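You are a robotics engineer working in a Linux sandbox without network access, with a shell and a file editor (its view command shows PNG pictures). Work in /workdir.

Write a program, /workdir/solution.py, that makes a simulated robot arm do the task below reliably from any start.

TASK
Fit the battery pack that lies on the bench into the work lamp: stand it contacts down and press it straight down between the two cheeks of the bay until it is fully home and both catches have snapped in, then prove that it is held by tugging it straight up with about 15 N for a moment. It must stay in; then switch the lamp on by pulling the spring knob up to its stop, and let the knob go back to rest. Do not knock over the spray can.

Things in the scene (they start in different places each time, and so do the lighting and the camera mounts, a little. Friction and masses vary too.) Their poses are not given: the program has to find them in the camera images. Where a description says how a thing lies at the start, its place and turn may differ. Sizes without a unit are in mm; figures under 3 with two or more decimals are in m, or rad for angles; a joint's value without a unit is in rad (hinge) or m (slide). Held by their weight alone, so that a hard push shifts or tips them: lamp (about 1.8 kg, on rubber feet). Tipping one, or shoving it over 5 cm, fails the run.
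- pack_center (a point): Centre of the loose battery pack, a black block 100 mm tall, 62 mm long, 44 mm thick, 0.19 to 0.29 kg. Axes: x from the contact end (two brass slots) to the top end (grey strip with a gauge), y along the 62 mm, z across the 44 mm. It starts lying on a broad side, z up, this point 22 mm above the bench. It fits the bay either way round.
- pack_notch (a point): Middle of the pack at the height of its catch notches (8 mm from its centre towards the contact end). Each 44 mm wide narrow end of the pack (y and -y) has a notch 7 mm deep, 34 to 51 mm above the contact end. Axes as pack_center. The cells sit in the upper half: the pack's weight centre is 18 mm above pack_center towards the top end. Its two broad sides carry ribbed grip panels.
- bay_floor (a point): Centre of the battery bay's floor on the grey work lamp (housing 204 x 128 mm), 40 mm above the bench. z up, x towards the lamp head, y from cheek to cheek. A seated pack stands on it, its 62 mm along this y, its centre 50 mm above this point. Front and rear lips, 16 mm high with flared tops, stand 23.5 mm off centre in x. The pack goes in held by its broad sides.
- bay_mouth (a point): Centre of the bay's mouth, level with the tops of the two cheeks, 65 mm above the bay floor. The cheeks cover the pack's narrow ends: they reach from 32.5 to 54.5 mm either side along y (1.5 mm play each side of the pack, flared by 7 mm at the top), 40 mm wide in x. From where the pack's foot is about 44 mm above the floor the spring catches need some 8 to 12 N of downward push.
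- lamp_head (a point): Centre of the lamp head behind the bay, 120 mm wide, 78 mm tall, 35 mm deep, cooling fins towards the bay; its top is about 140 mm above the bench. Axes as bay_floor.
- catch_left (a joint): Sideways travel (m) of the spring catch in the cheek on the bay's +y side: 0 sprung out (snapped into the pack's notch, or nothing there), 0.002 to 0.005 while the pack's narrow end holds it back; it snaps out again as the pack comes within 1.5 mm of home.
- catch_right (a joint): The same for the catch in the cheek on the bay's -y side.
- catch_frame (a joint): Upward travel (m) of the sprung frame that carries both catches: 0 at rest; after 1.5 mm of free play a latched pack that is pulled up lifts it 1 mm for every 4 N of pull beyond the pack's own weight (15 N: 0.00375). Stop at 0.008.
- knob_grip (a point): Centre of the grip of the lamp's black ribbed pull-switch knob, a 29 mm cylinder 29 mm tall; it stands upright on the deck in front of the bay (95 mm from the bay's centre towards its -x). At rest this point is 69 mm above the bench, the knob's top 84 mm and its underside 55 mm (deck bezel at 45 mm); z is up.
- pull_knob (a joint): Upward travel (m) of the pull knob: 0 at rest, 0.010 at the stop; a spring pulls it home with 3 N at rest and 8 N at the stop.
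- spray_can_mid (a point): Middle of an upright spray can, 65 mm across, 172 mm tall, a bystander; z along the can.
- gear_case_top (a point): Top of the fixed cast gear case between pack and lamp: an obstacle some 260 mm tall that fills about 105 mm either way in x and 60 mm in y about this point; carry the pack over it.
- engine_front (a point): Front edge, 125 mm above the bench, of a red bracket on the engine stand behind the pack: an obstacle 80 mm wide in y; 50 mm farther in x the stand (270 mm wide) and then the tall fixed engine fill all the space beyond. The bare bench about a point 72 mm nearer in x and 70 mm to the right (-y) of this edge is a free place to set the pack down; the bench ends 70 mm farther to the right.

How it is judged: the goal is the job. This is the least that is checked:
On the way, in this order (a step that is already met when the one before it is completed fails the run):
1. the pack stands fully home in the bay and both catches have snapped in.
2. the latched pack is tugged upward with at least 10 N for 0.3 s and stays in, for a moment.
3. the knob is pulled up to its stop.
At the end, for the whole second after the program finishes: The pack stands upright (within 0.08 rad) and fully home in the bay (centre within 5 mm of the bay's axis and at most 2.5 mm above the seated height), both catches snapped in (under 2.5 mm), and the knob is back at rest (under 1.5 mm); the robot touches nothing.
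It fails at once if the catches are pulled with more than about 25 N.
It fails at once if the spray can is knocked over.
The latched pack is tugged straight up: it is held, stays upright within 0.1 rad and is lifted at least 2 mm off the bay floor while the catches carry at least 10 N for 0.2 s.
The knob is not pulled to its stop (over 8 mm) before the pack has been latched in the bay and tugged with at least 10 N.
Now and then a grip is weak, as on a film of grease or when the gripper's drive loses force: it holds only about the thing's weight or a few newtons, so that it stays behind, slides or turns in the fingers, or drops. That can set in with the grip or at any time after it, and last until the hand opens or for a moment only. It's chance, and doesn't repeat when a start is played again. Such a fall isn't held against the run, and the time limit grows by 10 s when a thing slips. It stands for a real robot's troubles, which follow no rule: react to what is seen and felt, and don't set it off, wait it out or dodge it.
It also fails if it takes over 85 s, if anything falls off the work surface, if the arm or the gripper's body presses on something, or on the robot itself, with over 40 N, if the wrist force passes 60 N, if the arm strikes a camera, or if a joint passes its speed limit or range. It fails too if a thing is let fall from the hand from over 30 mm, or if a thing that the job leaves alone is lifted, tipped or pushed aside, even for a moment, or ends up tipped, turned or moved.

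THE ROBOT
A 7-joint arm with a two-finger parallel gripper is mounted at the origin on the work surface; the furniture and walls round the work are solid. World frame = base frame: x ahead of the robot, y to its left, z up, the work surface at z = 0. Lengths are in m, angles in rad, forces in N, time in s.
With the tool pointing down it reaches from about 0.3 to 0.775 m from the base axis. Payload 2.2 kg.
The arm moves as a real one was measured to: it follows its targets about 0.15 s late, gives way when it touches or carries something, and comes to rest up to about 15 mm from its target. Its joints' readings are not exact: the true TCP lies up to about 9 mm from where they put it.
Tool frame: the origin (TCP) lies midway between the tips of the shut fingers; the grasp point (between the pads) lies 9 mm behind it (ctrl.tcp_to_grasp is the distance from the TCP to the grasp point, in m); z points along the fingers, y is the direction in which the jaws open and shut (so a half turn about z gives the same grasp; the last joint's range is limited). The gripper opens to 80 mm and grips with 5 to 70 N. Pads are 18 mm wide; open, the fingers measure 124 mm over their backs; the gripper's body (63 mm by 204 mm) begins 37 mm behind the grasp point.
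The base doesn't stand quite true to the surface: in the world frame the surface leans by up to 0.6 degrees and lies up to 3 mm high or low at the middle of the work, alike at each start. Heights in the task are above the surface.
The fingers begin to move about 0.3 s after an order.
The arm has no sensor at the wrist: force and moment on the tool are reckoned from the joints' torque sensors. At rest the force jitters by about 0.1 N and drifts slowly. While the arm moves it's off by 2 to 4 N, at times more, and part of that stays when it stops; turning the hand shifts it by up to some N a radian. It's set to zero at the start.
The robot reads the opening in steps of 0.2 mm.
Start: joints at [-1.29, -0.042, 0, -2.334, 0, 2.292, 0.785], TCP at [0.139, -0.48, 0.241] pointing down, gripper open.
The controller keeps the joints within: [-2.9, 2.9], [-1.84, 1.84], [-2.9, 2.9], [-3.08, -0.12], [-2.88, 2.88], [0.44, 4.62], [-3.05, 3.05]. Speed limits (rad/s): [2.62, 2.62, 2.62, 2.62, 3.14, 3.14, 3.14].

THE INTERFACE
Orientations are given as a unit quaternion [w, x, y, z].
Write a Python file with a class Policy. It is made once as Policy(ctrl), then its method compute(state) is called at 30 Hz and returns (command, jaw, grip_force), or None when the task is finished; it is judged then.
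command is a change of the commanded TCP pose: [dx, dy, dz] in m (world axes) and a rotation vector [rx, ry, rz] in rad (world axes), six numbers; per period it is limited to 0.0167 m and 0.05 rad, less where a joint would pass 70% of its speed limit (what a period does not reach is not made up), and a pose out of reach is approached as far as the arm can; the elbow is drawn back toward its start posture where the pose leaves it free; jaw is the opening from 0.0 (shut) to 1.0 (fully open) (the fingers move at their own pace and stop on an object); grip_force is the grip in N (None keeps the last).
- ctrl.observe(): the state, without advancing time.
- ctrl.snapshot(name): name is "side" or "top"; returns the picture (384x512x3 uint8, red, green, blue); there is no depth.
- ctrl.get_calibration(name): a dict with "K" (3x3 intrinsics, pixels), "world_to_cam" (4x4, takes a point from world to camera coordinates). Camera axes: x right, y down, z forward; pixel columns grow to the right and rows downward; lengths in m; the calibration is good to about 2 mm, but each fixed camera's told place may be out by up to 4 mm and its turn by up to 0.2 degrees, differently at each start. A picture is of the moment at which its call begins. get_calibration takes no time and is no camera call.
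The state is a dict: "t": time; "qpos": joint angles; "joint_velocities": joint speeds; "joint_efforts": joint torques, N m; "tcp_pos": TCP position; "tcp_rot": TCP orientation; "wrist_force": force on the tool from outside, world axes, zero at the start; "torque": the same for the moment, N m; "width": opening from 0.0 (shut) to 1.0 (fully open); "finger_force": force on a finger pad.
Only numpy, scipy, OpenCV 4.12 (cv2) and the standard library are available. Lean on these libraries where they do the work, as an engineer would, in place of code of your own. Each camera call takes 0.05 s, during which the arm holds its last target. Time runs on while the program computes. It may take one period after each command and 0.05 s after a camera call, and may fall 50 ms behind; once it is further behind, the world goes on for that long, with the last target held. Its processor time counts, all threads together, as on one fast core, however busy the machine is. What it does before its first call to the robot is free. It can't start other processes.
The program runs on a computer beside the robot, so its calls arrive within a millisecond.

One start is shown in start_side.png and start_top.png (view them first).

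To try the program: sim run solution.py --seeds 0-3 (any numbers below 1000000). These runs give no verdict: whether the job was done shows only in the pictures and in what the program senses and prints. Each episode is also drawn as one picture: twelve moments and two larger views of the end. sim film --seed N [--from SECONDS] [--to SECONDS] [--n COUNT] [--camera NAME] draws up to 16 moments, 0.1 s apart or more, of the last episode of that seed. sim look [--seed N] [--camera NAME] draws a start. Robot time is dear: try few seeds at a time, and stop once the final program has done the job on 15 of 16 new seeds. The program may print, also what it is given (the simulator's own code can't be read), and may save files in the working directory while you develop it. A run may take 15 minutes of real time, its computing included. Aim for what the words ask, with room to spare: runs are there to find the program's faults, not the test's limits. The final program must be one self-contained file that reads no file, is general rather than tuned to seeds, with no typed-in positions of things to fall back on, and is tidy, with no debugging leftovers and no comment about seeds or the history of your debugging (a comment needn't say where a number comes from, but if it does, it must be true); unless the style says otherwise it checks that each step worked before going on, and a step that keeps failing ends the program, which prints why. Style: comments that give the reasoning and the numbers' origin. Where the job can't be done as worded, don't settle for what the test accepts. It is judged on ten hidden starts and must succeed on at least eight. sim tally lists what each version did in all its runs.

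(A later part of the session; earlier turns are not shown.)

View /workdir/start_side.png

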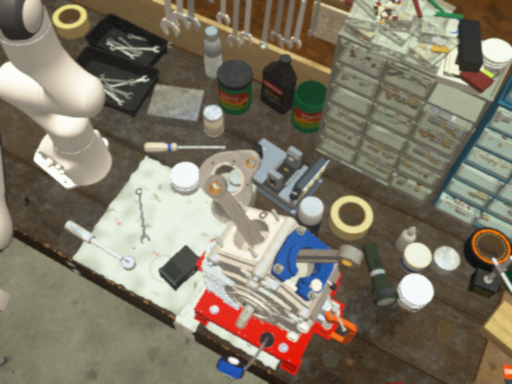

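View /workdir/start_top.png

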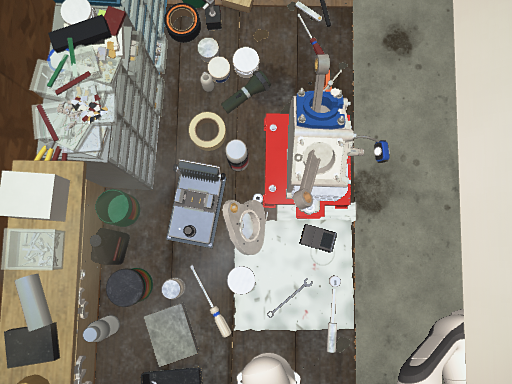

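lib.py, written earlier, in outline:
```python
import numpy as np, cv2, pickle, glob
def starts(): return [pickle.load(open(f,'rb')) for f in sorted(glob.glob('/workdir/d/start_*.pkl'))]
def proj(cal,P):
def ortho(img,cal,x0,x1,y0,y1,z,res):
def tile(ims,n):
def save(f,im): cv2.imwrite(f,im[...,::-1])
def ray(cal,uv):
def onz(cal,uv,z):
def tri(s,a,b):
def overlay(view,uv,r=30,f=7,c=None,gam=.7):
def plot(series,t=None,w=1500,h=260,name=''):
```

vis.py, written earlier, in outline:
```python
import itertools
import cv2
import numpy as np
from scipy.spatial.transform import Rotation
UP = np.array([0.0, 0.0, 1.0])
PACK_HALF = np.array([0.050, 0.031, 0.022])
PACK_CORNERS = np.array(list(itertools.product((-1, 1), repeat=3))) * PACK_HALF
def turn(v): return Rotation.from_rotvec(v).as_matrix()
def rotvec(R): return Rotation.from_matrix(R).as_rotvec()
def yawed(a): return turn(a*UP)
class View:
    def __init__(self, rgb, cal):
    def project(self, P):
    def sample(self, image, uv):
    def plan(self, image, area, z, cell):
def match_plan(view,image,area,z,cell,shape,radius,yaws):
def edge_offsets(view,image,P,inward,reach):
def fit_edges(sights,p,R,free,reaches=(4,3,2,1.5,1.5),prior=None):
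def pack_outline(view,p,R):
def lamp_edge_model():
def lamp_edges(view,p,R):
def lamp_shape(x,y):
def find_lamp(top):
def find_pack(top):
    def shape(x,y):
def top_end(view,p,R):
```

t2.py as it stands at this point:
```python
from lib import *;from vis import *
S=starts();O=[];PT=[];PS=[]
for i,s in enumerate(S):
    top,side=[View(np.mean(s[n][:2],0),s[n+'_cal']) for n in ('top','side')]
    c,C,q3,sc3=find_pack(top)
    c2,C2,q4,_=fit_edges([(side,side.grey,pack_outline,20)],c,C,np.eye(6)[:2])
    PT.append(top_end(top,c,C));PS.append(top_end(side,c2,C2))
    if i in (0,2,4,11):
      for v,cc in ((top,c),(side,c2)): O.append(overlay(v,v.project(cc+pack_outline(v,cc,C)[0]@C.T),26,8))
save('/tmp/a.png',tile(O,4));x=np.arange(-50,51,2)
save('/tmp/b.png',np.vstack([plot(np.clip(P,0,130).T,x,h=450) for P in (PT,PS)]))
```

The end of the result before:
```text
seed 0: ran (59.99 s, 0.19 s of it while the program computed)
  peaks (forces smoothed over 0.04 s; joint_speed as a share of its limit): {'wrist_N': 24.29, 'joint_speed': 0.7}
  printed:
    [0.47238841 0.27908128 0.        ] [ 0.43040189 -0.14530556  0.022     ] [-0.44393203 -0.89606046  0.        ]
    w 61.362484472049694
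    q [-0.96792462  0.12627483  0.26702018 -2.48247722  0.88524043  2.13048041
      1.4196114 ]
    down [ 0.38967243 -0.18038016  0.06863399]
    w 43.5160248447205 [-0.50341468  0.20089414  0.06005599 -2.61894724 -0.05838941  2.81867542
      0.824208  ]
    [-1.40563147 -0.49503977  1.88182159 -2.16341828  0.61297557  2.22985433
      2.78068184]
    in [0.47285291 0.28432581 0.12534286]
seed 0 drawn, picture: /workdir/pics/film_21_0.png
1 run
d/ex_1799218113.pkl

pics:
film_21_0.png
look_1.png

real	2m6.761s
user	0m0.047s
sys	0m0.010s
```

```bash
cd /workdir; cat > show.py <<'E'
import sys;from lib import *;from vis import *
f=sys.argv[1] if len(sys.argv)>1 else sorted(glob.glob('d/ex_*'))[-1]
log,pics=pickle.load(open(f,'rb'))[:2]
G=lambda k:np.array([l[k] for l in log]);t=G('t')
Rm=Rotation.from_quat(G('tcp_rot')[:,[1,2,3,0]])
er=(Rm*Rotation.from_matrix(G('refR')).inv()).as_rotvec()
save('/tmp/p.png',np.vstack([plot(G('tcp_pos'),t,1900,name='pos'),plot(np.clip((G('tcp_pos')-G('ref'))*1e3,-15,15),t,1900,name='err'),plot(G('bias')[:,:3]*1e3,t,1900,name='bias'),plot(np.clip(er,-.04,.04),t,1900,name='rot err'),plot(G('wrist_force'),t,1900,400,name='F'),plot(G('qpos'),t,1900,name='q')]))
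O=[]
for o in pics[1:]:
    for n in ('top','side'):
        v=View(o[n],o[n+'_cal']);im=overlay(v,v.project(o['st']['tcp_pos'][None]),52,3);cv2.putText(im,o['tag'],(3,15),0,.6,(255,0,0),2);O.append(im)
save('/tmp/a.png',tile(O[:24],6));save('/tmp/b.png',tile(O[24:],6))
E
python3 show.py
```

View /workdir/pics/film_21_0.png

View /tmp/p.png

View /tmp/a.png

View /tmp/b.png

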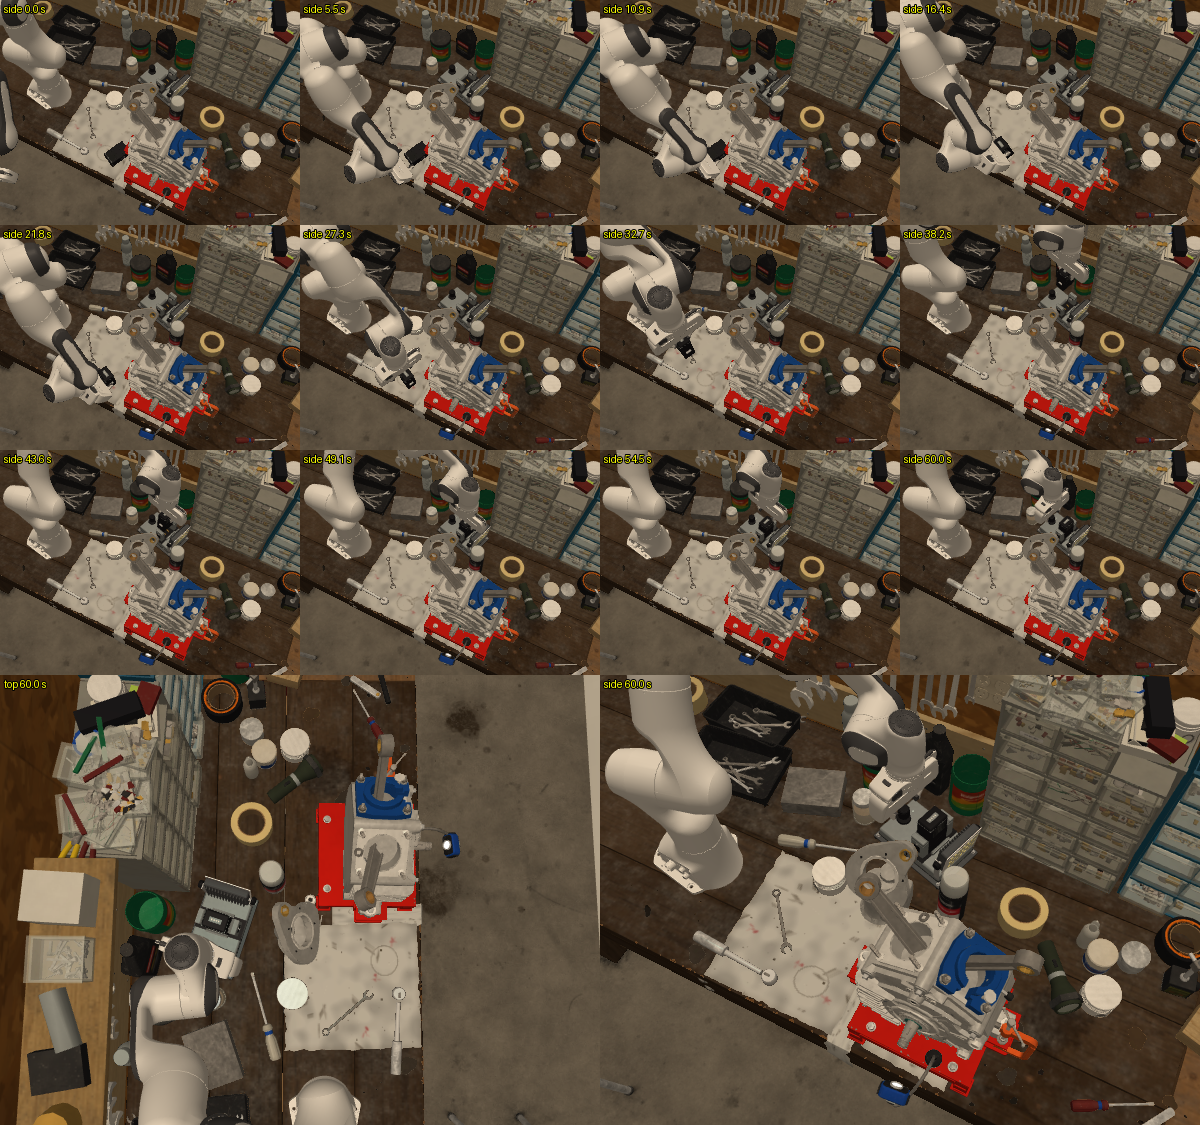

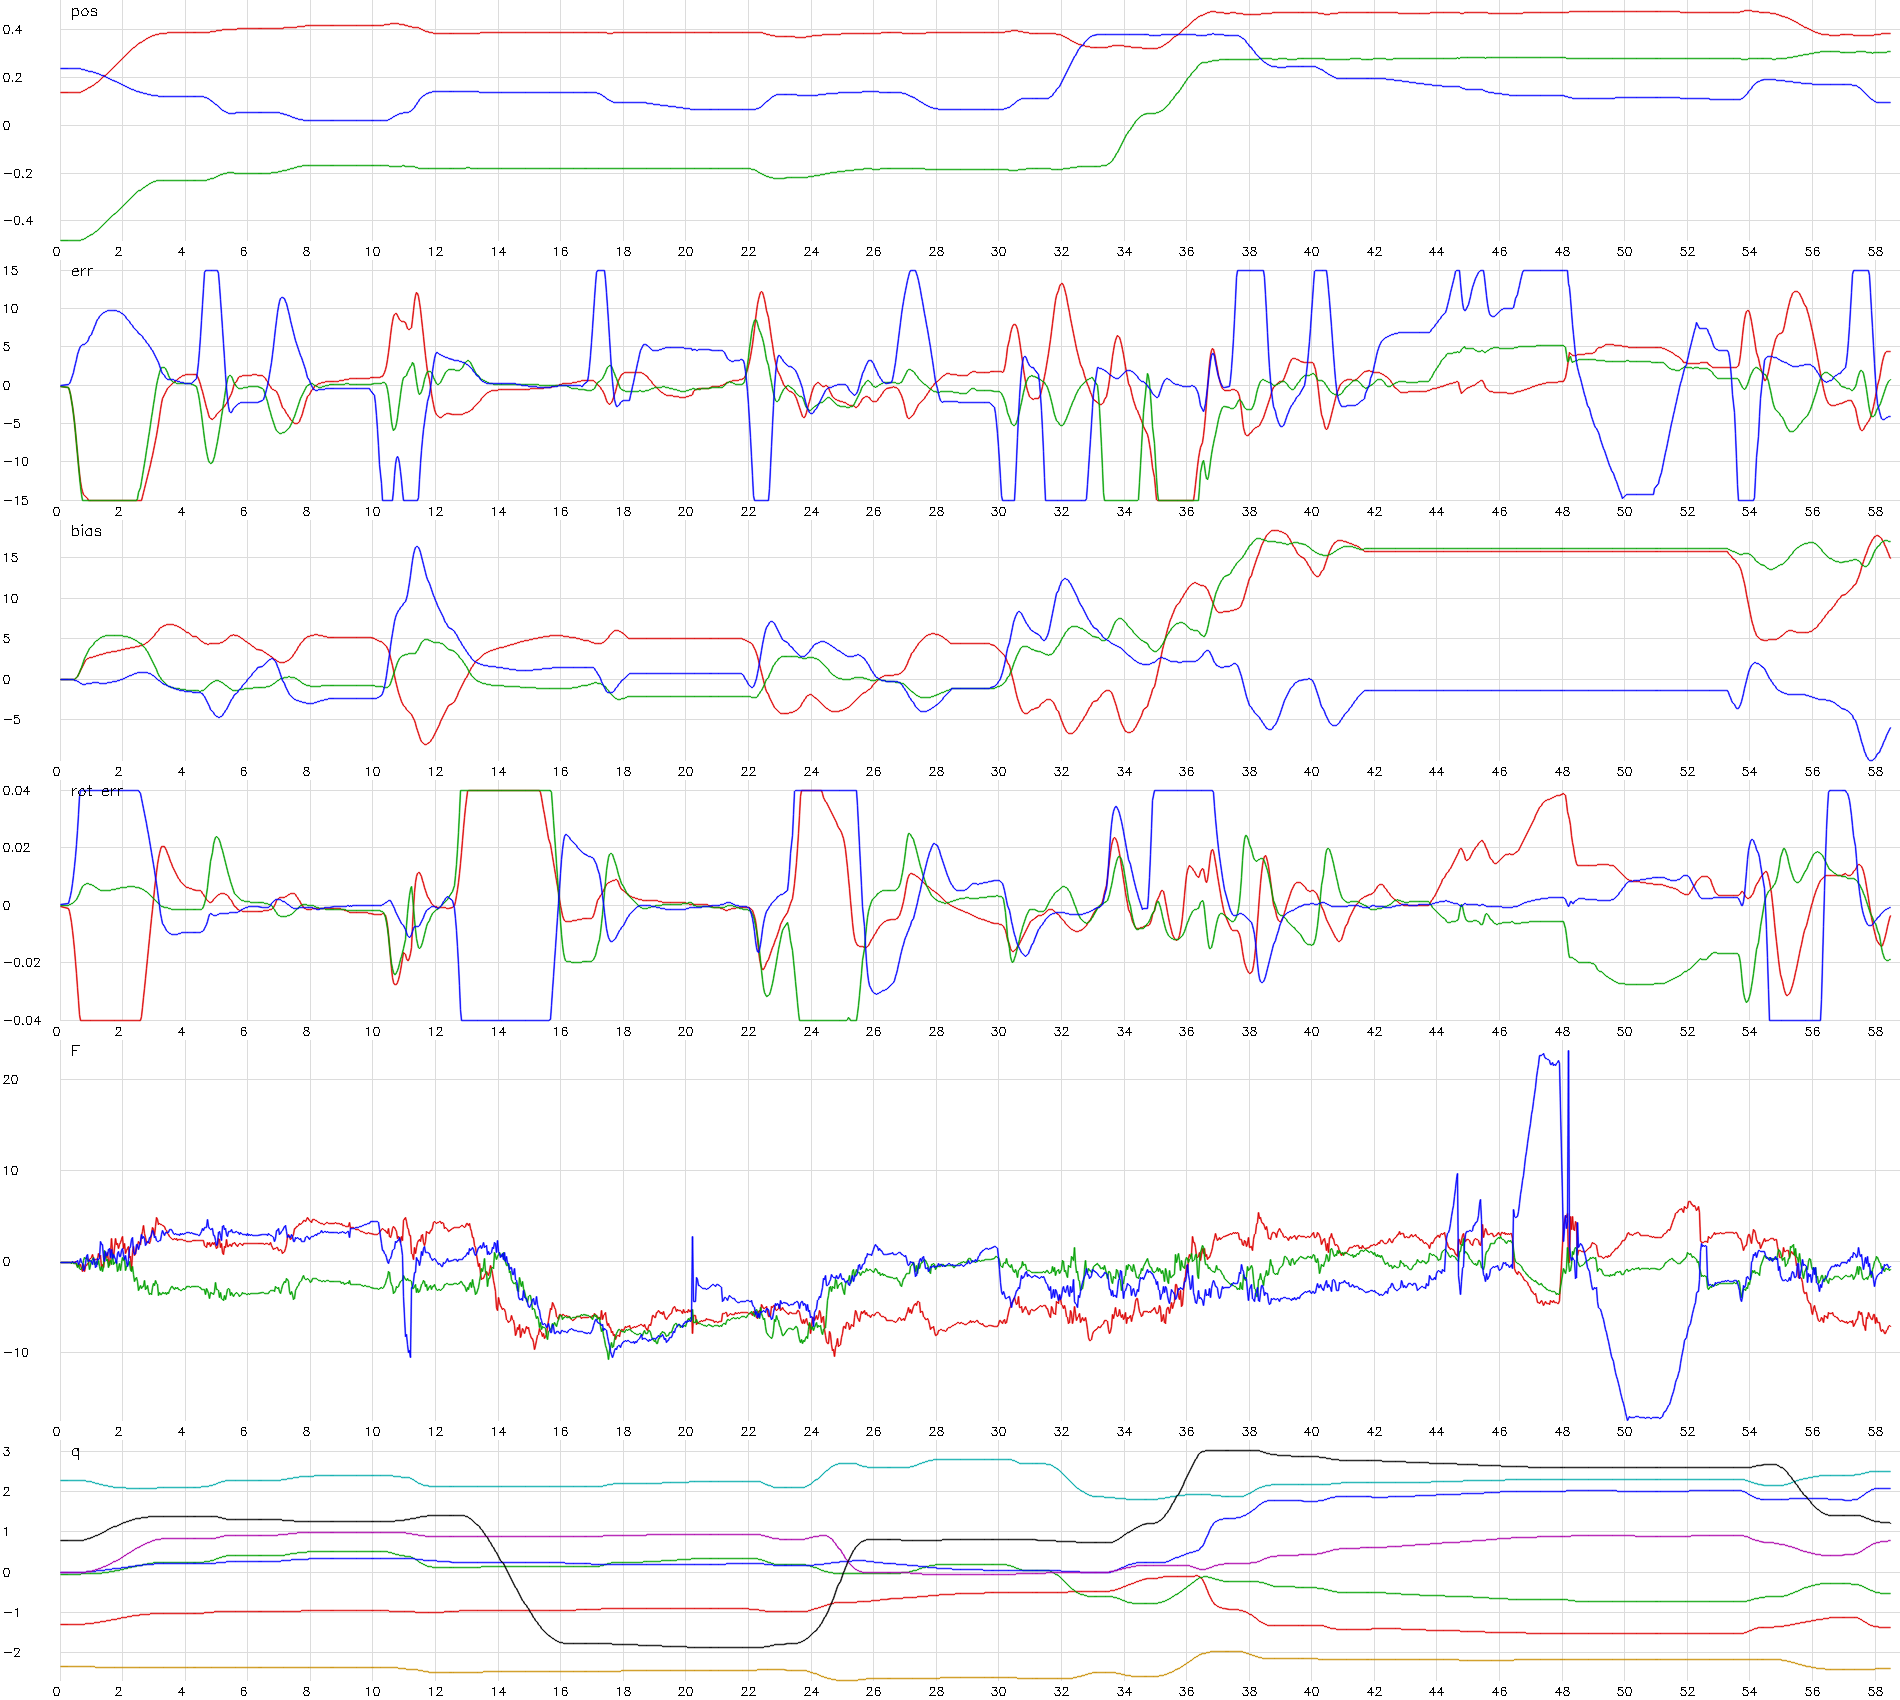

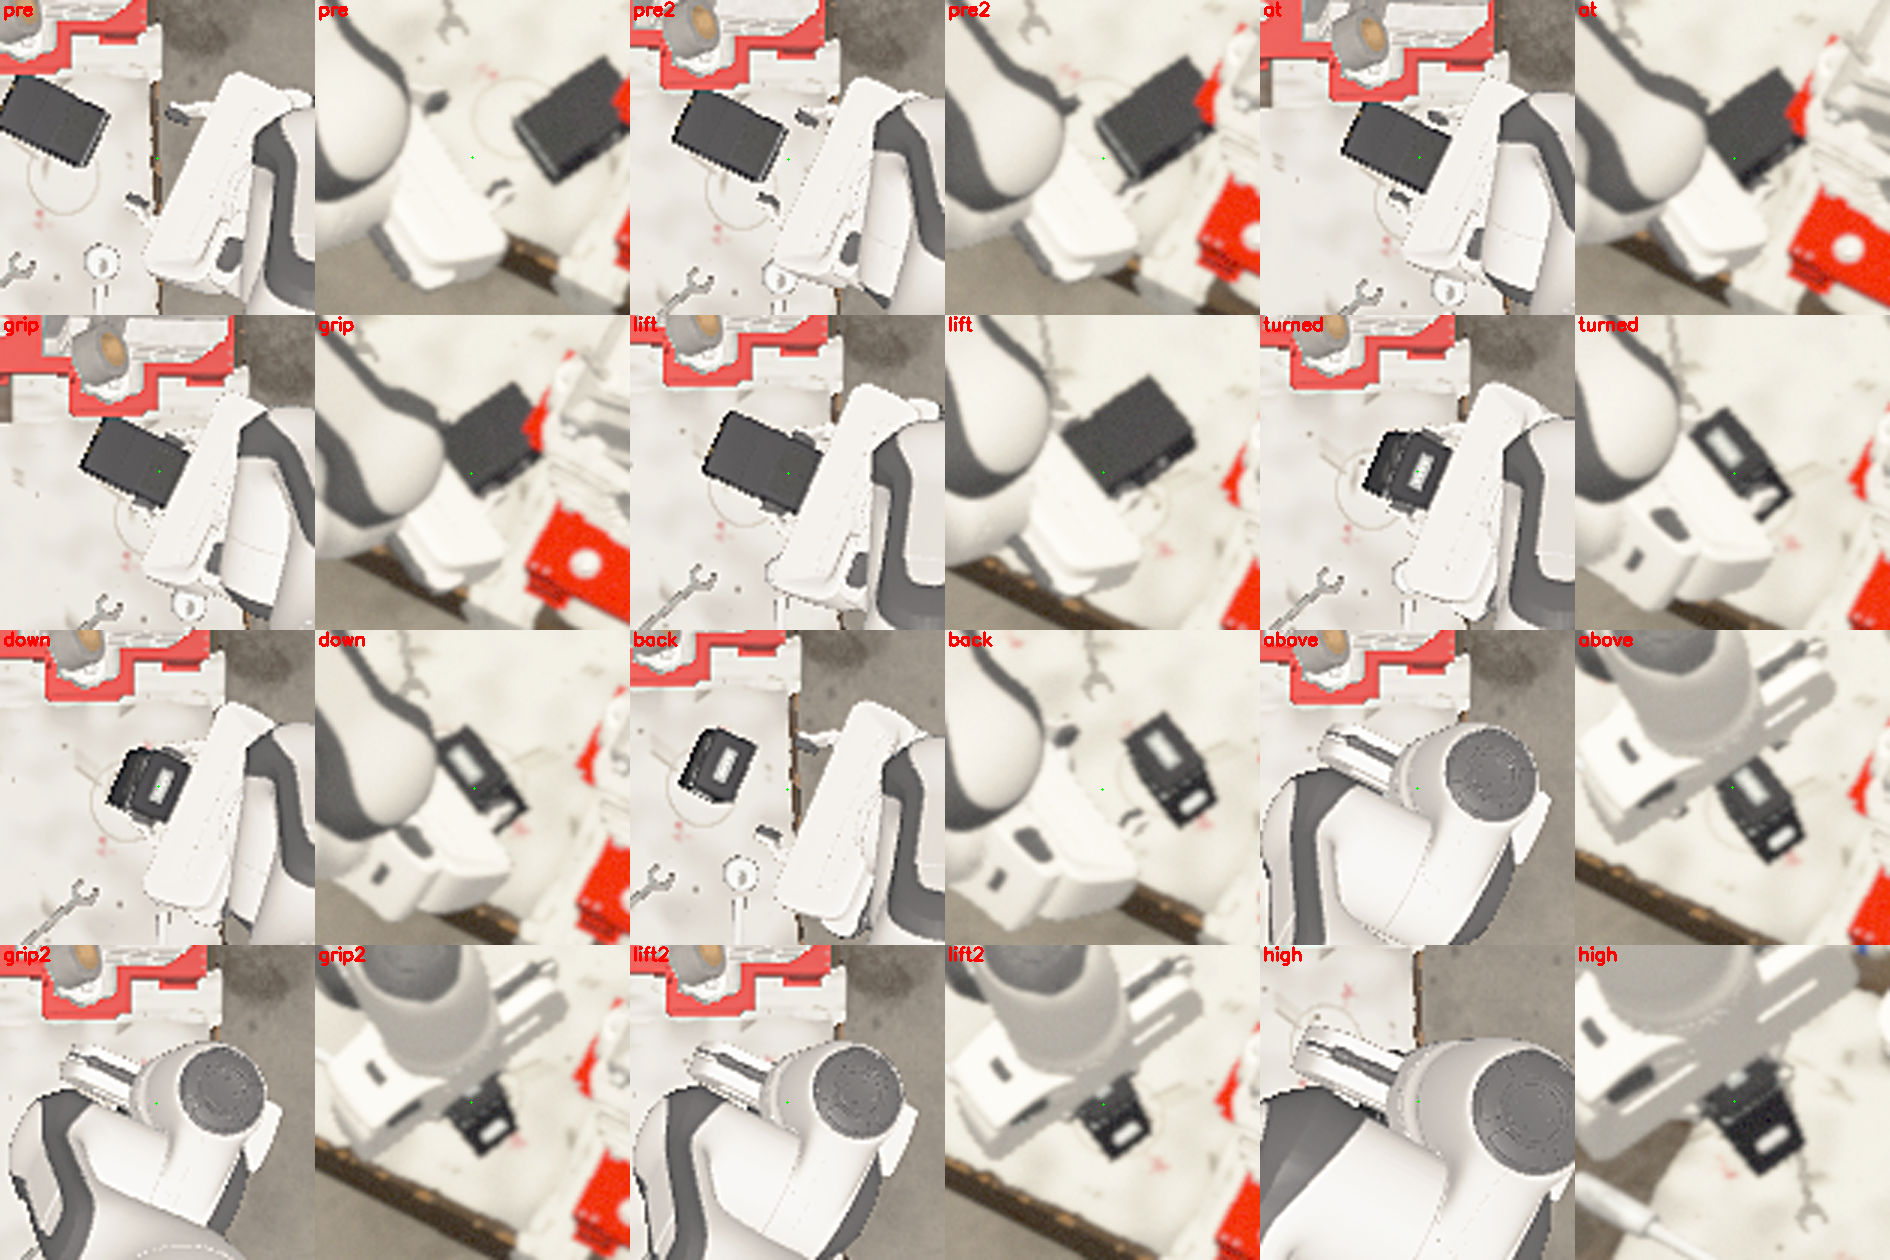

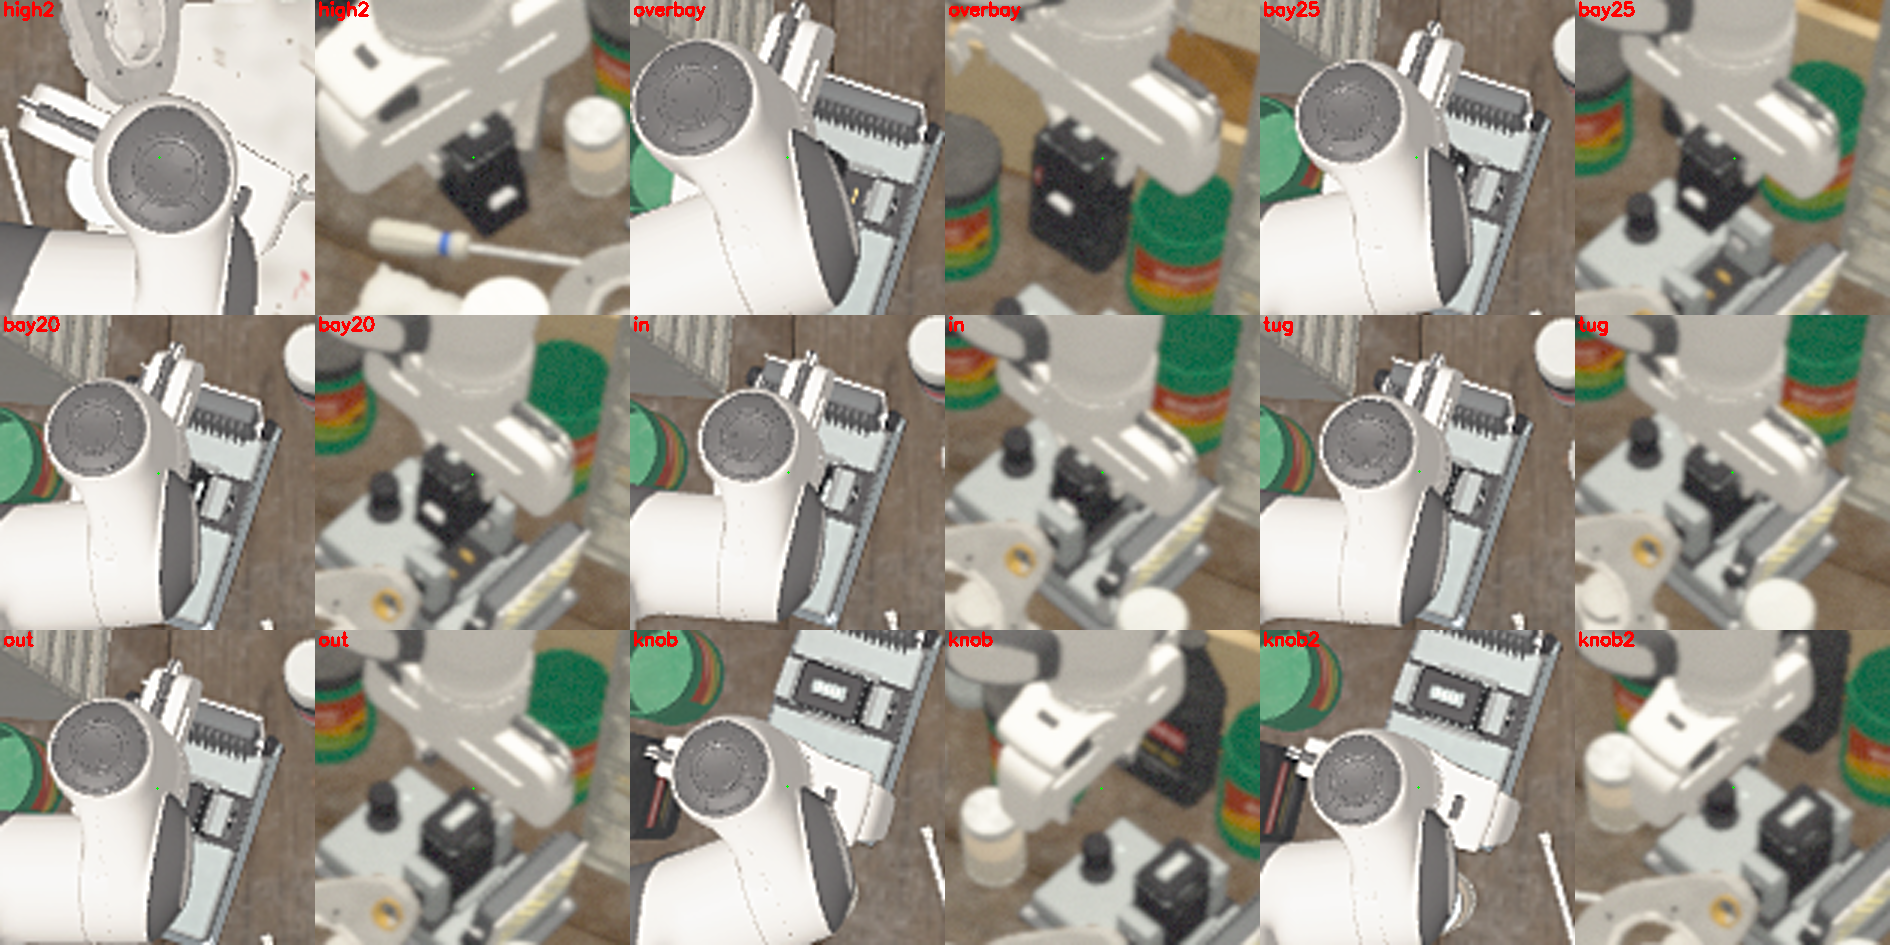

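```bash
cd /workdir; cat > t3.py <<'E'
from lib import *;from vis import *
np.set_printoptions(precision=1,suppress=True,linewidth=200)
log,pics=pickle.load(open(sorted(glob.glob('d/ex_*'))[0],'rb'))
for l in log[::3]:
    if 43.5<l['t']<53: print('%.1f'%l['t'],l['tcp_pos']*1e3,'%.1f'%(l['ref'][2]*1e3),l['wrist_force'],'%.1f %.1f'%(l['finger_force'],l['width']*80))
print([(round(l['t'],1),round(l['width']*80,1),round(l['finger_force'])) for l in log[::2] if 8.6<l['t']<10.2 or 29<l['t']<30 or 21<l['t']<22])
P={o['tag']:o for o in pics};O=[]
for tag,n in (('pre','top'),('pre2','top'),('back','top'),('back','side'),('turned','top'),('turned','side'),('lift2','side'),('bay25','side'),('bay20','side'),('in','side'),('knob','side'),('knob','top')):
    o=P[tag];v=View(o[n],o[n+'_cal']);p=o['st']['tcp_pos'];R=Rotation.from_quat(o['st']['tcp_rot'][[1,2,3,0]]).as_matrix()
    w=o['st']['width']*.04+.004
    pts=np.array([p-.009*R[:,2]+s*w*R[:,1] for s in (1,-1)])
    c=v.project(p) if tag!='knob' else v.project([.472,.279,.12])
    O.append(overlay(v,v.project(pts),32,7,c));print(tag,n,np.median(o[n][100:150,380:480].mean(2)/P['start'][n][100:150,380:480].mean(2).clip(1)).round(3)*100)
save('/tmp/a.png',tile(O,4))
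s=starts()[2];print(tri(s,(175,287),(213,116)))
E
python3 t3.py
```

View /tmp/a.png

```text
43.5 [471.6 279.6 175.7] 168.8 [ 2.4  0.2 -2.7] 50.0 43.5
43.6 [471.7 279.6 173.9] 167.0 [ 2.1 -0.2 -2.8] 50.0 43.5
43.7 [471.7 279.6 172.1] 165.2 [ 1.8  0.1 -2.5] 50.0 43.5
43.8 [471.9 280.2 170.7] 163.4 [ 2.2  0.9 -1.9] 50.0 43.5
43.9 [472.  280.8 169.4] 161.6 [ 2.5  0.8 -1.7] 50.0 43.5
44.0 [472.1 281.5 168.1] 159.8 [ 3.   0.4 -1. ] 50.0 43.5
44.1 [472.2 282.1 166.8] 158.0 [ 3.   0.3 -1. ] 50.0 43.5
44.2 [472.3 282.7 165.5] 156.2 [ 3.2  1.4 -1.1] 50.0 43.5
44.3 [472.5 283.2 164.8] 154.4 [2.1 1.1 3.1] 50.0 43.5
44.4 [472.6 283.3 164.7] 152.6 [1.4 0.6 4.3] 50.0 43.5
44.5 [472.7 283.3 164.5] 150.8 [1.4 0.6 6.3] 50.0 43.5
44.6 [472.8 283.4 164.3] 149.0 [0.8 0.3 9. ] 50.0 43.5
44.7 [472.2 283.4 162.2] 147.2 [ 2.5  1.1 -2.4] 50.0 43.5
44.8 [471.4 283.9 156.2] 145.4 [ 3.   1.9 -0.7] 50.0 43.5
44.9 [471.9 283.9 153.4] 143.6 [2.3 1.2 3.1] 50.0 43.5
45.0 [472.2 283.9 152.9] 141.8 [2.4 0.4 3.5] 50.0 43.5
45.1 [472.3 283.9 152.7] 140.0 [ 1.9 -0.1  3.5] 50.0 43.5
45.2 [472.5 283.7 152.2] 138.2 [ 2.6 -0.2  4.3] 50.0 43.5
45.3 [472.8 283.5 151.1] 136.4 [2.4 0.2 5.2] 50.0 43.5
45.4 [473.1 283.6 150.2] 134.6 [ 2.4 -0.6  4.7] 50.0 43.5
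45.5 [472.5 283.4 146.9] 132.8 [ 3.3 -0.3 -1.6] 50.0 43.5
45.6 [471.9 283.6 141.7] 131.0 [ 3.   1.2 -1.9] 50.0 43.5
45.7 [471.6 283.9 138.3] 129.2 [ 3.1  2.  -0.8] 50.0 43.5
45.8 [471.5 284.  136.5] 127.4 [ 2.8  2.  -0.6] 50.0 43.5
45.9 [471.5 284.  135. ] 125.6 [ 3.1  2.6 -0.4] 50.0 43.5
46.0 [471.5 283.9 133.6] 123.8 [ 3.   2.9 -0.8] 50.0 43.5
46.1 [471.5 283.9 132. ] 122.0 [ 3.2  2.5 -0.1] 50.0 43.5
46.2 [471.4 283.9 130.3] 120.2 [ 3.2  2.1 -0.4] 50.0 43.5
46.3 [471.4 283.9 128.5] 118.4 [ 3.1  2.3 -0.5] 50.0 43.5
46.4 [471.3 283.9 126.7] 116.6 [ 2.6  2.1 -0.7] 50.0 43.5
46.5 [471.5 284.1 126.1] 114.8 [-1.   0.1  4.9] 50.0 43.5
46.6 [471.6 284.1 126.1] 113.0 [-1.2 -0.3  6.4] 50.0 43.5
46.7 [471.7 284.1 126. ] 111.2 [-1.6 -0.6  9. ] 50.0 43.5
46.8 [471.9 284.2 125.9] 109.4 [-2.  -1.1 11.6] 50.0 43.5
46.9 [472.  284.2 125.8] 107.6 [-2.6 -1.6 13.8] 50.1 43.5
47.0 [472.1 284.2 125.7] 105.8 [-3.2 -1.9 16.2] 50.1 43.5
47.1 [472.3 284.2 125.6] 104.0 [-3.5 -2.1 18.4] 50.1 43.5
47.2 [472.4 284.2 125.5] 102.8 [-4.4 -2.3 21. ] 50.1 43.5
47.3 [472.6 284.3 125.4] 102.8 [-4.2 -2.4 22.7] 50.1 43.5
47.4 [472.7 284.3 125.4] 102.8 [-4.5 -2.8 22.7] 50.1 43.5
47.5 [472.7 284.3 125.4] 102.8 [-4.5 -3.1 22.3] 50.1 43.5
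47.6 [472.8 284.3 125.4] 102.8 [-4.3 -3.1 21.7] 50.1 43.5
47.7 [472.8 284.3 125.4] 102.8 [-4.2 -3.2 21.6] 50.1 43.5
47.8 [472.8 284.3 125.4] 102.8 [-4.4 -3.5 21.8] 50.1 43.5
47.9 [472.9 284.3 125.3] 103.3 [-4.2 -3.4 21.9] 50.1 43.5
48.1 [474.1 283.2 122.5] 104.8 [ 4.9 -0.7  3.8] 50.0 43.5
48.2 [476.7 282.8 119. ] 106.3 [-0.  -1.   1.8] 50.0 43.5
48.3 [476.3 282.1 115.8] 107.8 [5.  1.1 0.5] 50.0 43.5
48.4 [476.3 282.3 113.4] 109.3 [ 4.5  1.6 -1.8] 50.0 43.5
48.5 [476.5 282.5 112.6] 110.8 [ 1.3 -0.2  1.6] 50.0 43.5
48.6 [476.5 282.5 112.6] 112.3 [ 1.2 -0.4  2. ] 50.0 43.5
48.7 [476.5 282.5 112.7] 113.8 [ 1.1 -0.2  1.1] 50.0 43.5
48.8 [476.6 282.5 112.7] 115.3 [ 1.4  0.2 -0.5] 50.0 43.5
48.9 [476.6 282.5 112.8] 116.8 [ 2.   0.4 -2.4] 50.0 43.5
49.0 [476.7 282.5 113.1] 118.3 [ 2.1  0.5 -2.8] 50.0 43.5
49.1 [477.2 282.3 114. ] 119.8 [ 1.2 -1.  -4.4] 50.0 43.5
49.2 [477.4 282.3 114.3] 121.3 [ 0.6 -0.8 -5.2] 50.0 43.5
49.3 [477.5 282.3 114.6] 122.8 [ 0.4 -1.4 -6.3] 50.0 43.5
49.4 [477.7 282.3 115.1] 124.3 [ 0.6 -1.5 -7.8] 50.0 43.5
49.5 [477.7 282.3 115.4] 125.8 [ 0.6 -1.6 -9.3] 50.0 43.5
49.6 [477.7 282.2 115.8] 127.3 [  1.2  -1.4 -10.9] 50.0 43.5
49.7 [477.6 282.3 116.2] 128.8 [  1.6  -1.1 -12.5] 50.0 43.5
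49.8 [477.6 282.3 116.6] 130.3 [  1.8  -1.1 -13.8] 50.0 43.5
49.9 [477.5 282.3 117.1] 131.8 [  2.3  -1.3 -15.2] 50.0 43.5
50.0 [477.5 282.3 117.5] 131.8 [  2.6  -1.  -16.6] 50.0 43.5
50.1 [477.4 282.3 117.6] 131.8 [  3.3  -1.  -17.2] 50.0 43.5
50.2 [477.4 282.2 117.6] 131.8 [  3.   -0.8 -17.1] 50.0 43.5
50.3 [477.3 282.2 117.6] 131.8 [  3.1  -0.8 -17. ] 50.0 43.5
50.4 [477.3 282.2 117.6] 131.8 [  3.2  -0.6 -17. ] 50.0 43.5
50.5 [477.3 282.2 117.6] 131.8 [  2.9  -0.7 -17.1] 50.0 43.5
50.6 [477.3 282.2 117.6] 131.8 [  2.9  -0.7 -17.1] 50.0 43.5
50.7 [477.3 282.2 117.6] 131.8 [  2.9  -0.7 -17. ] 50.0 43.5
50.8 [477.3 282.2 117.6] 131.8 [  2.8  -0.7 -17.2] 50.0 43.5
50.9 [477.3 282.1 117.6] 131.8 [  2.8  -0.7 -17.1] 50.0 43.5
51.1 [477.3 282.1 117.6] 129.7 [  2.7  -0.8 -17.1] 50.0 43.5
51.2 [477.2 282.  117.6] 127.6 [  3.1  -0.5 -16.6] 50.0 43.5
51.3 [477.1 281.7 117.3] 125.5 [  3.3   0.  -16.2] 50.0 43.5
51.4 [476.9 281.4 117.1] 123.4 [  3.5   0.3 -15.7] 50.0 43.5
51.5 [476.7 281.2 116.9] 121.3 [  4.3   0.4 -14.6] 50.0 43.5
51.6 [476.4 281.1 116.6] 119.2 [  5.4   0.1 -13.3] 50.0 43.5
51.7 [476.1 281.1 116.2] 117.1 [  5.7  -0.1 -12.3] 50.0 43.5
51.8 [475.8 281.3 115.7] 115.0 [  5.9   0.  -10.5] 50.0 43.5
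51.9 [475.3 281.5 115.1] 112.9 [ 6.1  0.3 -8.6] 50.0 43.5
52.0 [475.3 281.4 114.7] 110.8 [ 6.6  0.9 -7.1] 50.0 43.5
52.1 [475.2 281.4 114.3] 108.7 [ 6.4  0.7 -6.2] 50.0 43.5
52.2 [475.3 281.4 113.7] 106.6 [ 6.3  0.6 -4.7] 50.0 43.5
52.3 [475.3 281.4 113.2] 105.2 [ 5.8 -0.1 -3.2] 50.0 43.5
52.4 [475.4 281.3 112.6] 105.2 [ 2.4 -1.   1.1] 50.0 43.5
52.5 [475.4 281.3 112.6] 105.2 [ 2.2 -1.5  1.8] 50.0 43.5
52.6 [475.4 281.3 112.6] 105.2 [ 2.2 -1.6  1.7] 50.0 43.5
52.7 [475.  281.1 111.6] 105.2 [ 2.6 -2.7 -2.5] 0.0 49.6
52.8 [474.8 280.5 110.5] 105.2 [ 3.1 -2.6 -2.7] 0.0 59.2
52.9 [474.8 280.1 109.9] 105.2 [ 3.1 -2.6 -2.3] 0.0 63.3
[(8.6, 79.9, 0), (8.8, 79.9, 0), (8.8, 79.9, 0), (8.9, 79.9, 0), (9.0, 79.9, 0), (9.0, 79.0, 0), (9.1, 73.8, 0), (9.2, 67.7, 0), (9.2, 61.4, 45), (9.3, 61.4, 50), (9.4, 61.4, 50), (9.4, 61.4, 50), (9.5, 61.4, 50), (9.6, 61.4, 50), (9.6, 61.4, 50), (9.7, 61.4, 50), (9.8, 61.4, 50), (9.8, 61.4, 50), (9.9, 61.4, 50), (10.1, 61.4, 50), (10.1, 61.4, 50), (21.0, 61.4, 50), (21.1, 61.4, 50), (21.2, 64.8, 0), (21.2, 70.7, 0), (21.3, 76.8, 0), (21.4, 79.2, 0), (21.4, 79.7, 0), (21.5, 79.9, 0), (21.6, 79.9, 0), (21.6, 79.9, 0), (21.7, 79.9, 0), (21.8, 79.9, 0), (21.8, 79.9, 0), (21.9, 79.9, 0), (22.0, 79.9, 0), (29.0, 61.1, 0), (29.1, 54.5, 0), (29.2, 47.9, 0), (29.2, 43.5, 50), (29.3, 43.5, 50), (29.4, 43.5, 50), (29.4, 43.5, 50), (29.5, 43.5, 50), (29.6, 43.5, 50), (29.6, 43.5, 50), (29.7, 43.5, 50), (29.9, 43.5, 50), (29.9, 43.5, 50)]
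pre top 96.6
pre2 top 96.2
back top 96.7
back side 96.6
turned top 96.7
turned side 96.39999999999999
lift2 side 96.89999999999999
bay25 side 99.5
bay20 side 99.3
in side 98.8
knob side 99.2
knob top 98.1
(array([ 0.2,  0.3, -0. ]), np.float64(0.025))
```

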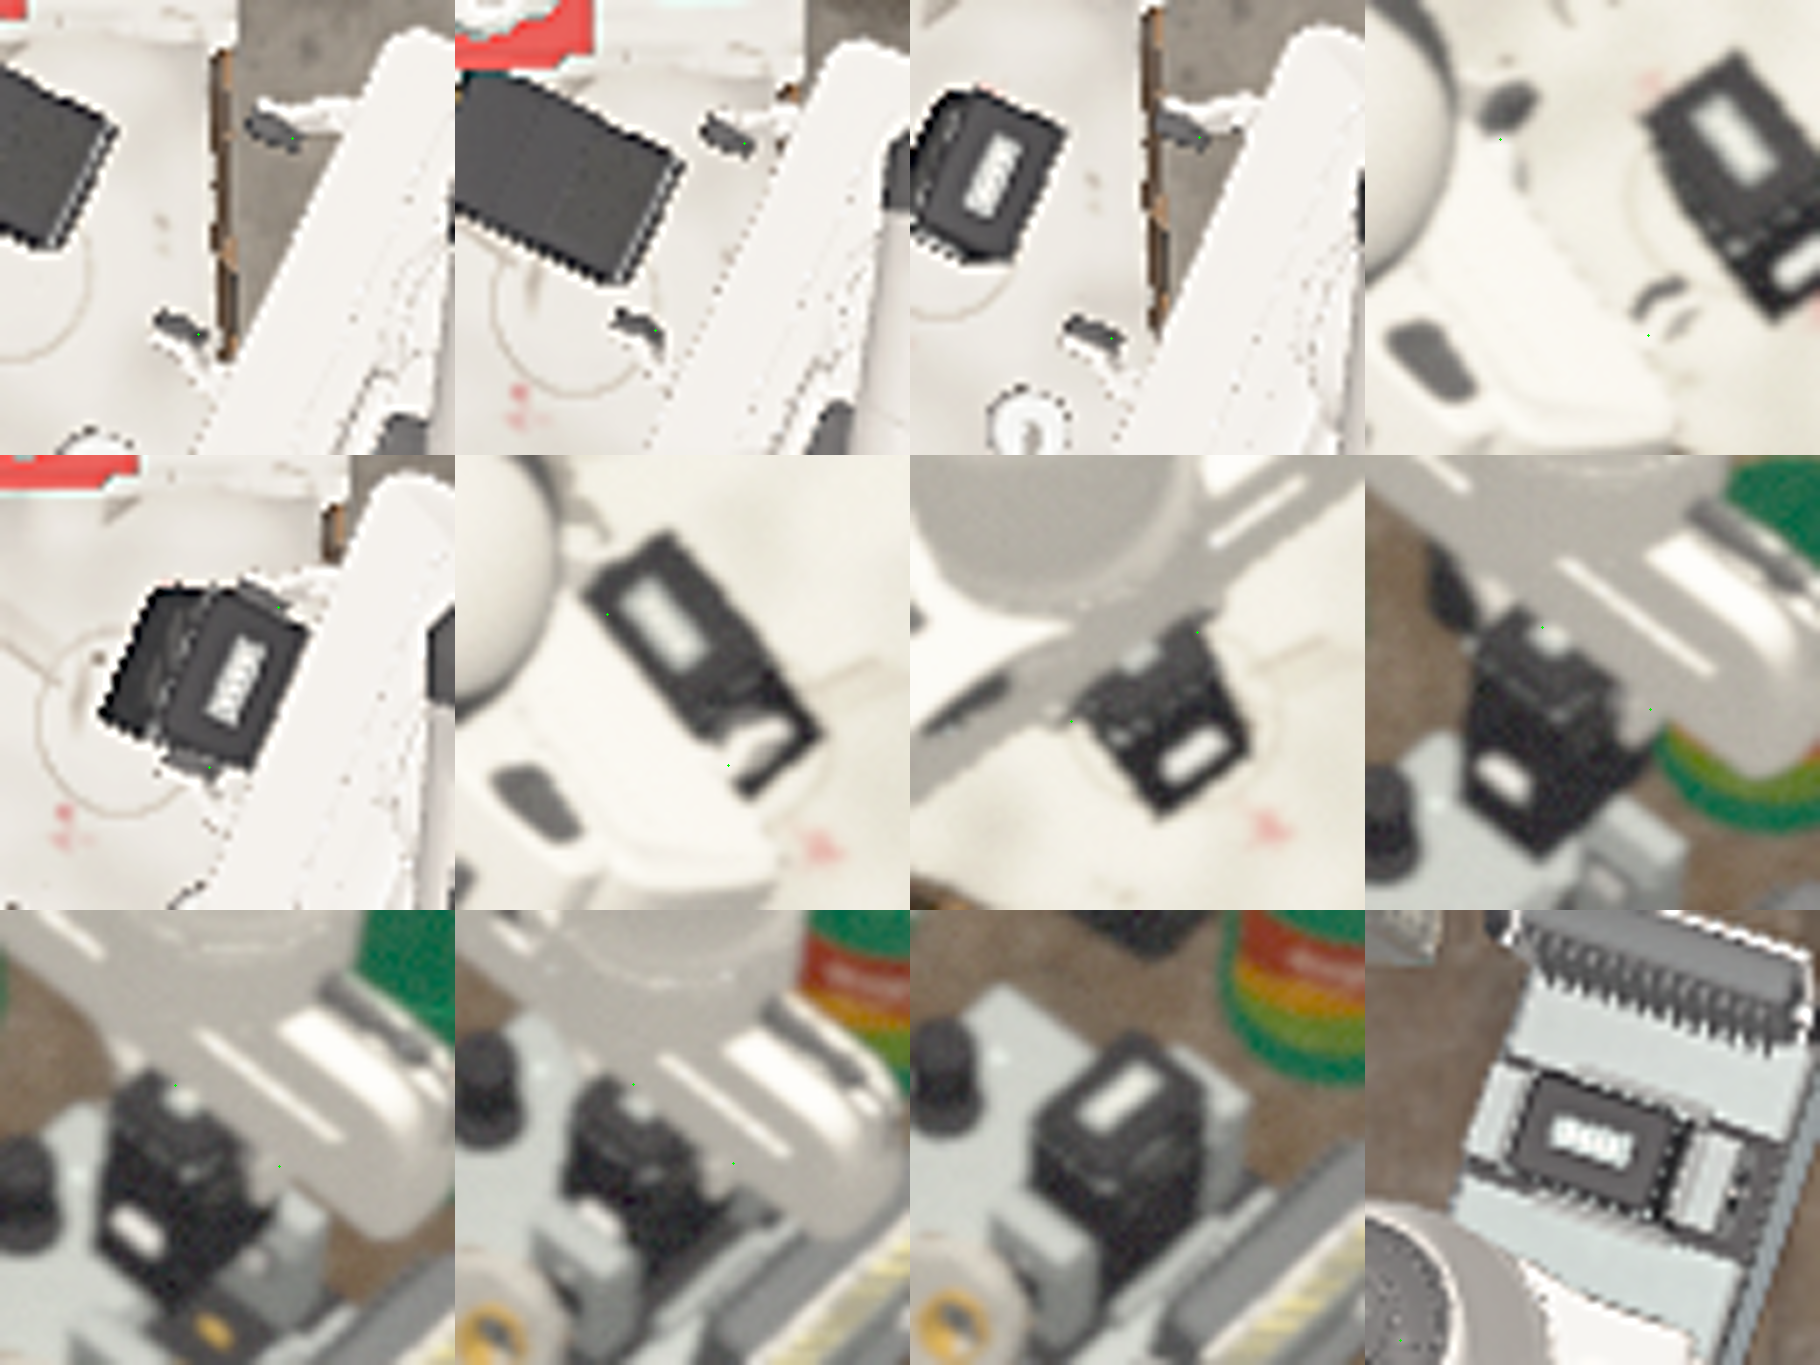

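```bash
cd /workdir; cat > t4.py <<'E'
from lib import *;import vis;from vis import *
np.set_printoptions(precision=1,suppress=True,linewidth=200)
S=starts();out=[]
def sub(ids):
    m=np.isin(LAMP_I,ids)
    def f(v,p,R):
        L,n=lamp_edges(v,p,R);return L[m],n[m]
    return f
def brass(v,p,R,y):
    P=p+R@[0,y,.041];u=v.project(P);g=np.stack(np.meshgrid(np.arange(-4,5),np.arange(-4,5)),-1)+u.round().astype(int)
    c=v.rgb[g[...,1],g[...,0]];w=c[...,0]-c[...,2];w=w-np.median(w);w=np.clip(w-.3*w.max(),0,None)
    uv=(g*w[...,None]).sum((0,1))/w.sum();d=v.R.T@np.linalg.solve(v.K,[*uv,1]);return R.T@(v.eye+d*(P[2]-v.eye[2])/d[2]-P)*1e3
for s in S:
    top,side=[View(np.mean(s[n][:2],0),s[n+'_cal']) for n in ('top','side')]
    p,R,q,sc,e=find_lamp(top)
    p2,_,q2,e=fit_edges([(side,side.grey,sub([0,1,6,7,8,10]),10)],p,R,np.eye(6)[:2],(5,4,3,2,1.5,1.5))
    r=np.r_[brass(side,p2,R,.012)[:2],(brass(top,p,R,.012)+brass(top,p,R,-.012))[:2]/2];out.append(r);print(r,'%.2f'%q2)
print(np.mean(out,0),np.std(out,0))
s=S[2];np.set_printoptions(precision=3)
for s in S[:3]:
  save('/tmp/a.png',np.hstack([cv2.resize(s['top'][0][240:330,130:220],None,fx=8,fy=8,interpolation=cv2.INTER_CUBIC),cv2.resize(s['side'][0][70:160,160:250],None,fx=8,fy=8,interpolation=cv2.INTER_CUBIC)]))
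# red bracket
for s in S[:20]:
    top=View(s['top'][0],s['top_cal']);r,g,b=np.moveaxis(top.rgb,2,0);red=((r>1.7*g)&(r>1.7*b)&(r>110)).astype(np.uint8)
    n,lab,st,_=cv2.connectedComponentsWithStats(red);k=1+st[1:,4].argmax()
    m,P=top.plan((lab==k).astype(np.float32),(.2,.9,-.4,.4),.125,.002);Q=P[m>.5];x=np.percentile(Q[:,0],.2);f=Q[Q[:,0]<x+.012];print('%.4f'%x,f[:,1].min().round(3),f[:,1].max().round(3),np.sort(st[1:,4])[-3:],end=' | ')
E
python3 t4.py
```

View /tmp/a.png

```text
[-3.3  3.3 -0.7  1.1] 0.86
[-2.   4.4 -0.1 -0.2] 0.70
[-2.   4.7  0.8  0.4] 0.81
[-3.6  4.1  0.1  1.5] 0.87
[-2.2  3.9  0.4  1.1] 0.74
[-4.1  3.   0.9  0.5] 0.75
[-3.2  3.5 -0.1  0.8] 0.70
[-2.7  3.6  0.5  1.1] 0.81
[-3.4  2.9  0.2  1.2] 0.87
[-3.7  2.7  0.   1.4] 0.86
[-2.5  4.4  0.9  0.9] 0.88
[-2.6  4.7  0.1  1.9] 0.82
[-4.4  3.6 -0.5  0.6] 0.87
[-0.9  4.1  0.6  1.8] 0.76
[-1.6  4.6  1.6  0.8] 0.78
[-3.9  2.9  0.1  1.5] 0.87
[-3.   3.2  1.   1.6] 0.80
[-2.9  3.9 -1.1  0.8] 0.75
[-3.2  3.2 -0.1  1.1] 0.82
[-3.3  2.8  0.6  1.7] 0.87
[-2.9  3.7  0.3  1.1] [0.9 0.7 0.6 0.5]
0.4680 -0.15 -0.066 [ 181  339 2603] | 0.4640 -0.142 -0.062 [ 163  328 2544] | 0.4660 -0.152 -0.07 [ 177  320 2435] | 0.4620 -0.144 -0.064 [ 123  301 2533] | 0.4640 -0.148 -0.066 [  97  252 2394] | 0.4680 -0.148 -0.066 [ 163  302 2424] | 0.4660 -0.148 -0.068 [  56  104 2499] | 0.4940 -0.008 0.024 [ 247  528 1959] | 0.4660 -0.152 -0.07 [ 119  285 2504] | 0.4700 -0.148 -0.066 [ 115  288 2447] | 0.4660 -0.146 -0.064 [ 189  326 2467] | 0.4660 -0.144 -0.064 [ 142  302 2416] | 0.4580 -0.148 -0.068 [ 135  324 2524] | 0.5020 -0.024 0.028 [  85  474 2061] | 0.4640 -0.144 -0.062 [ 183  328 2590] | 0.4600 -0.152 -0.07 [ 124  287 2481] | 0.4660 -0.144 -0.066 [  66  112 2508] | 0.4620 -0.146 -0.066 [  89   94 2511] | 0.4660 -0.142 -0.062 [ 169  311 2510] | 0.4680 -0.144 -0.062 [  80  300 2458] |
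```

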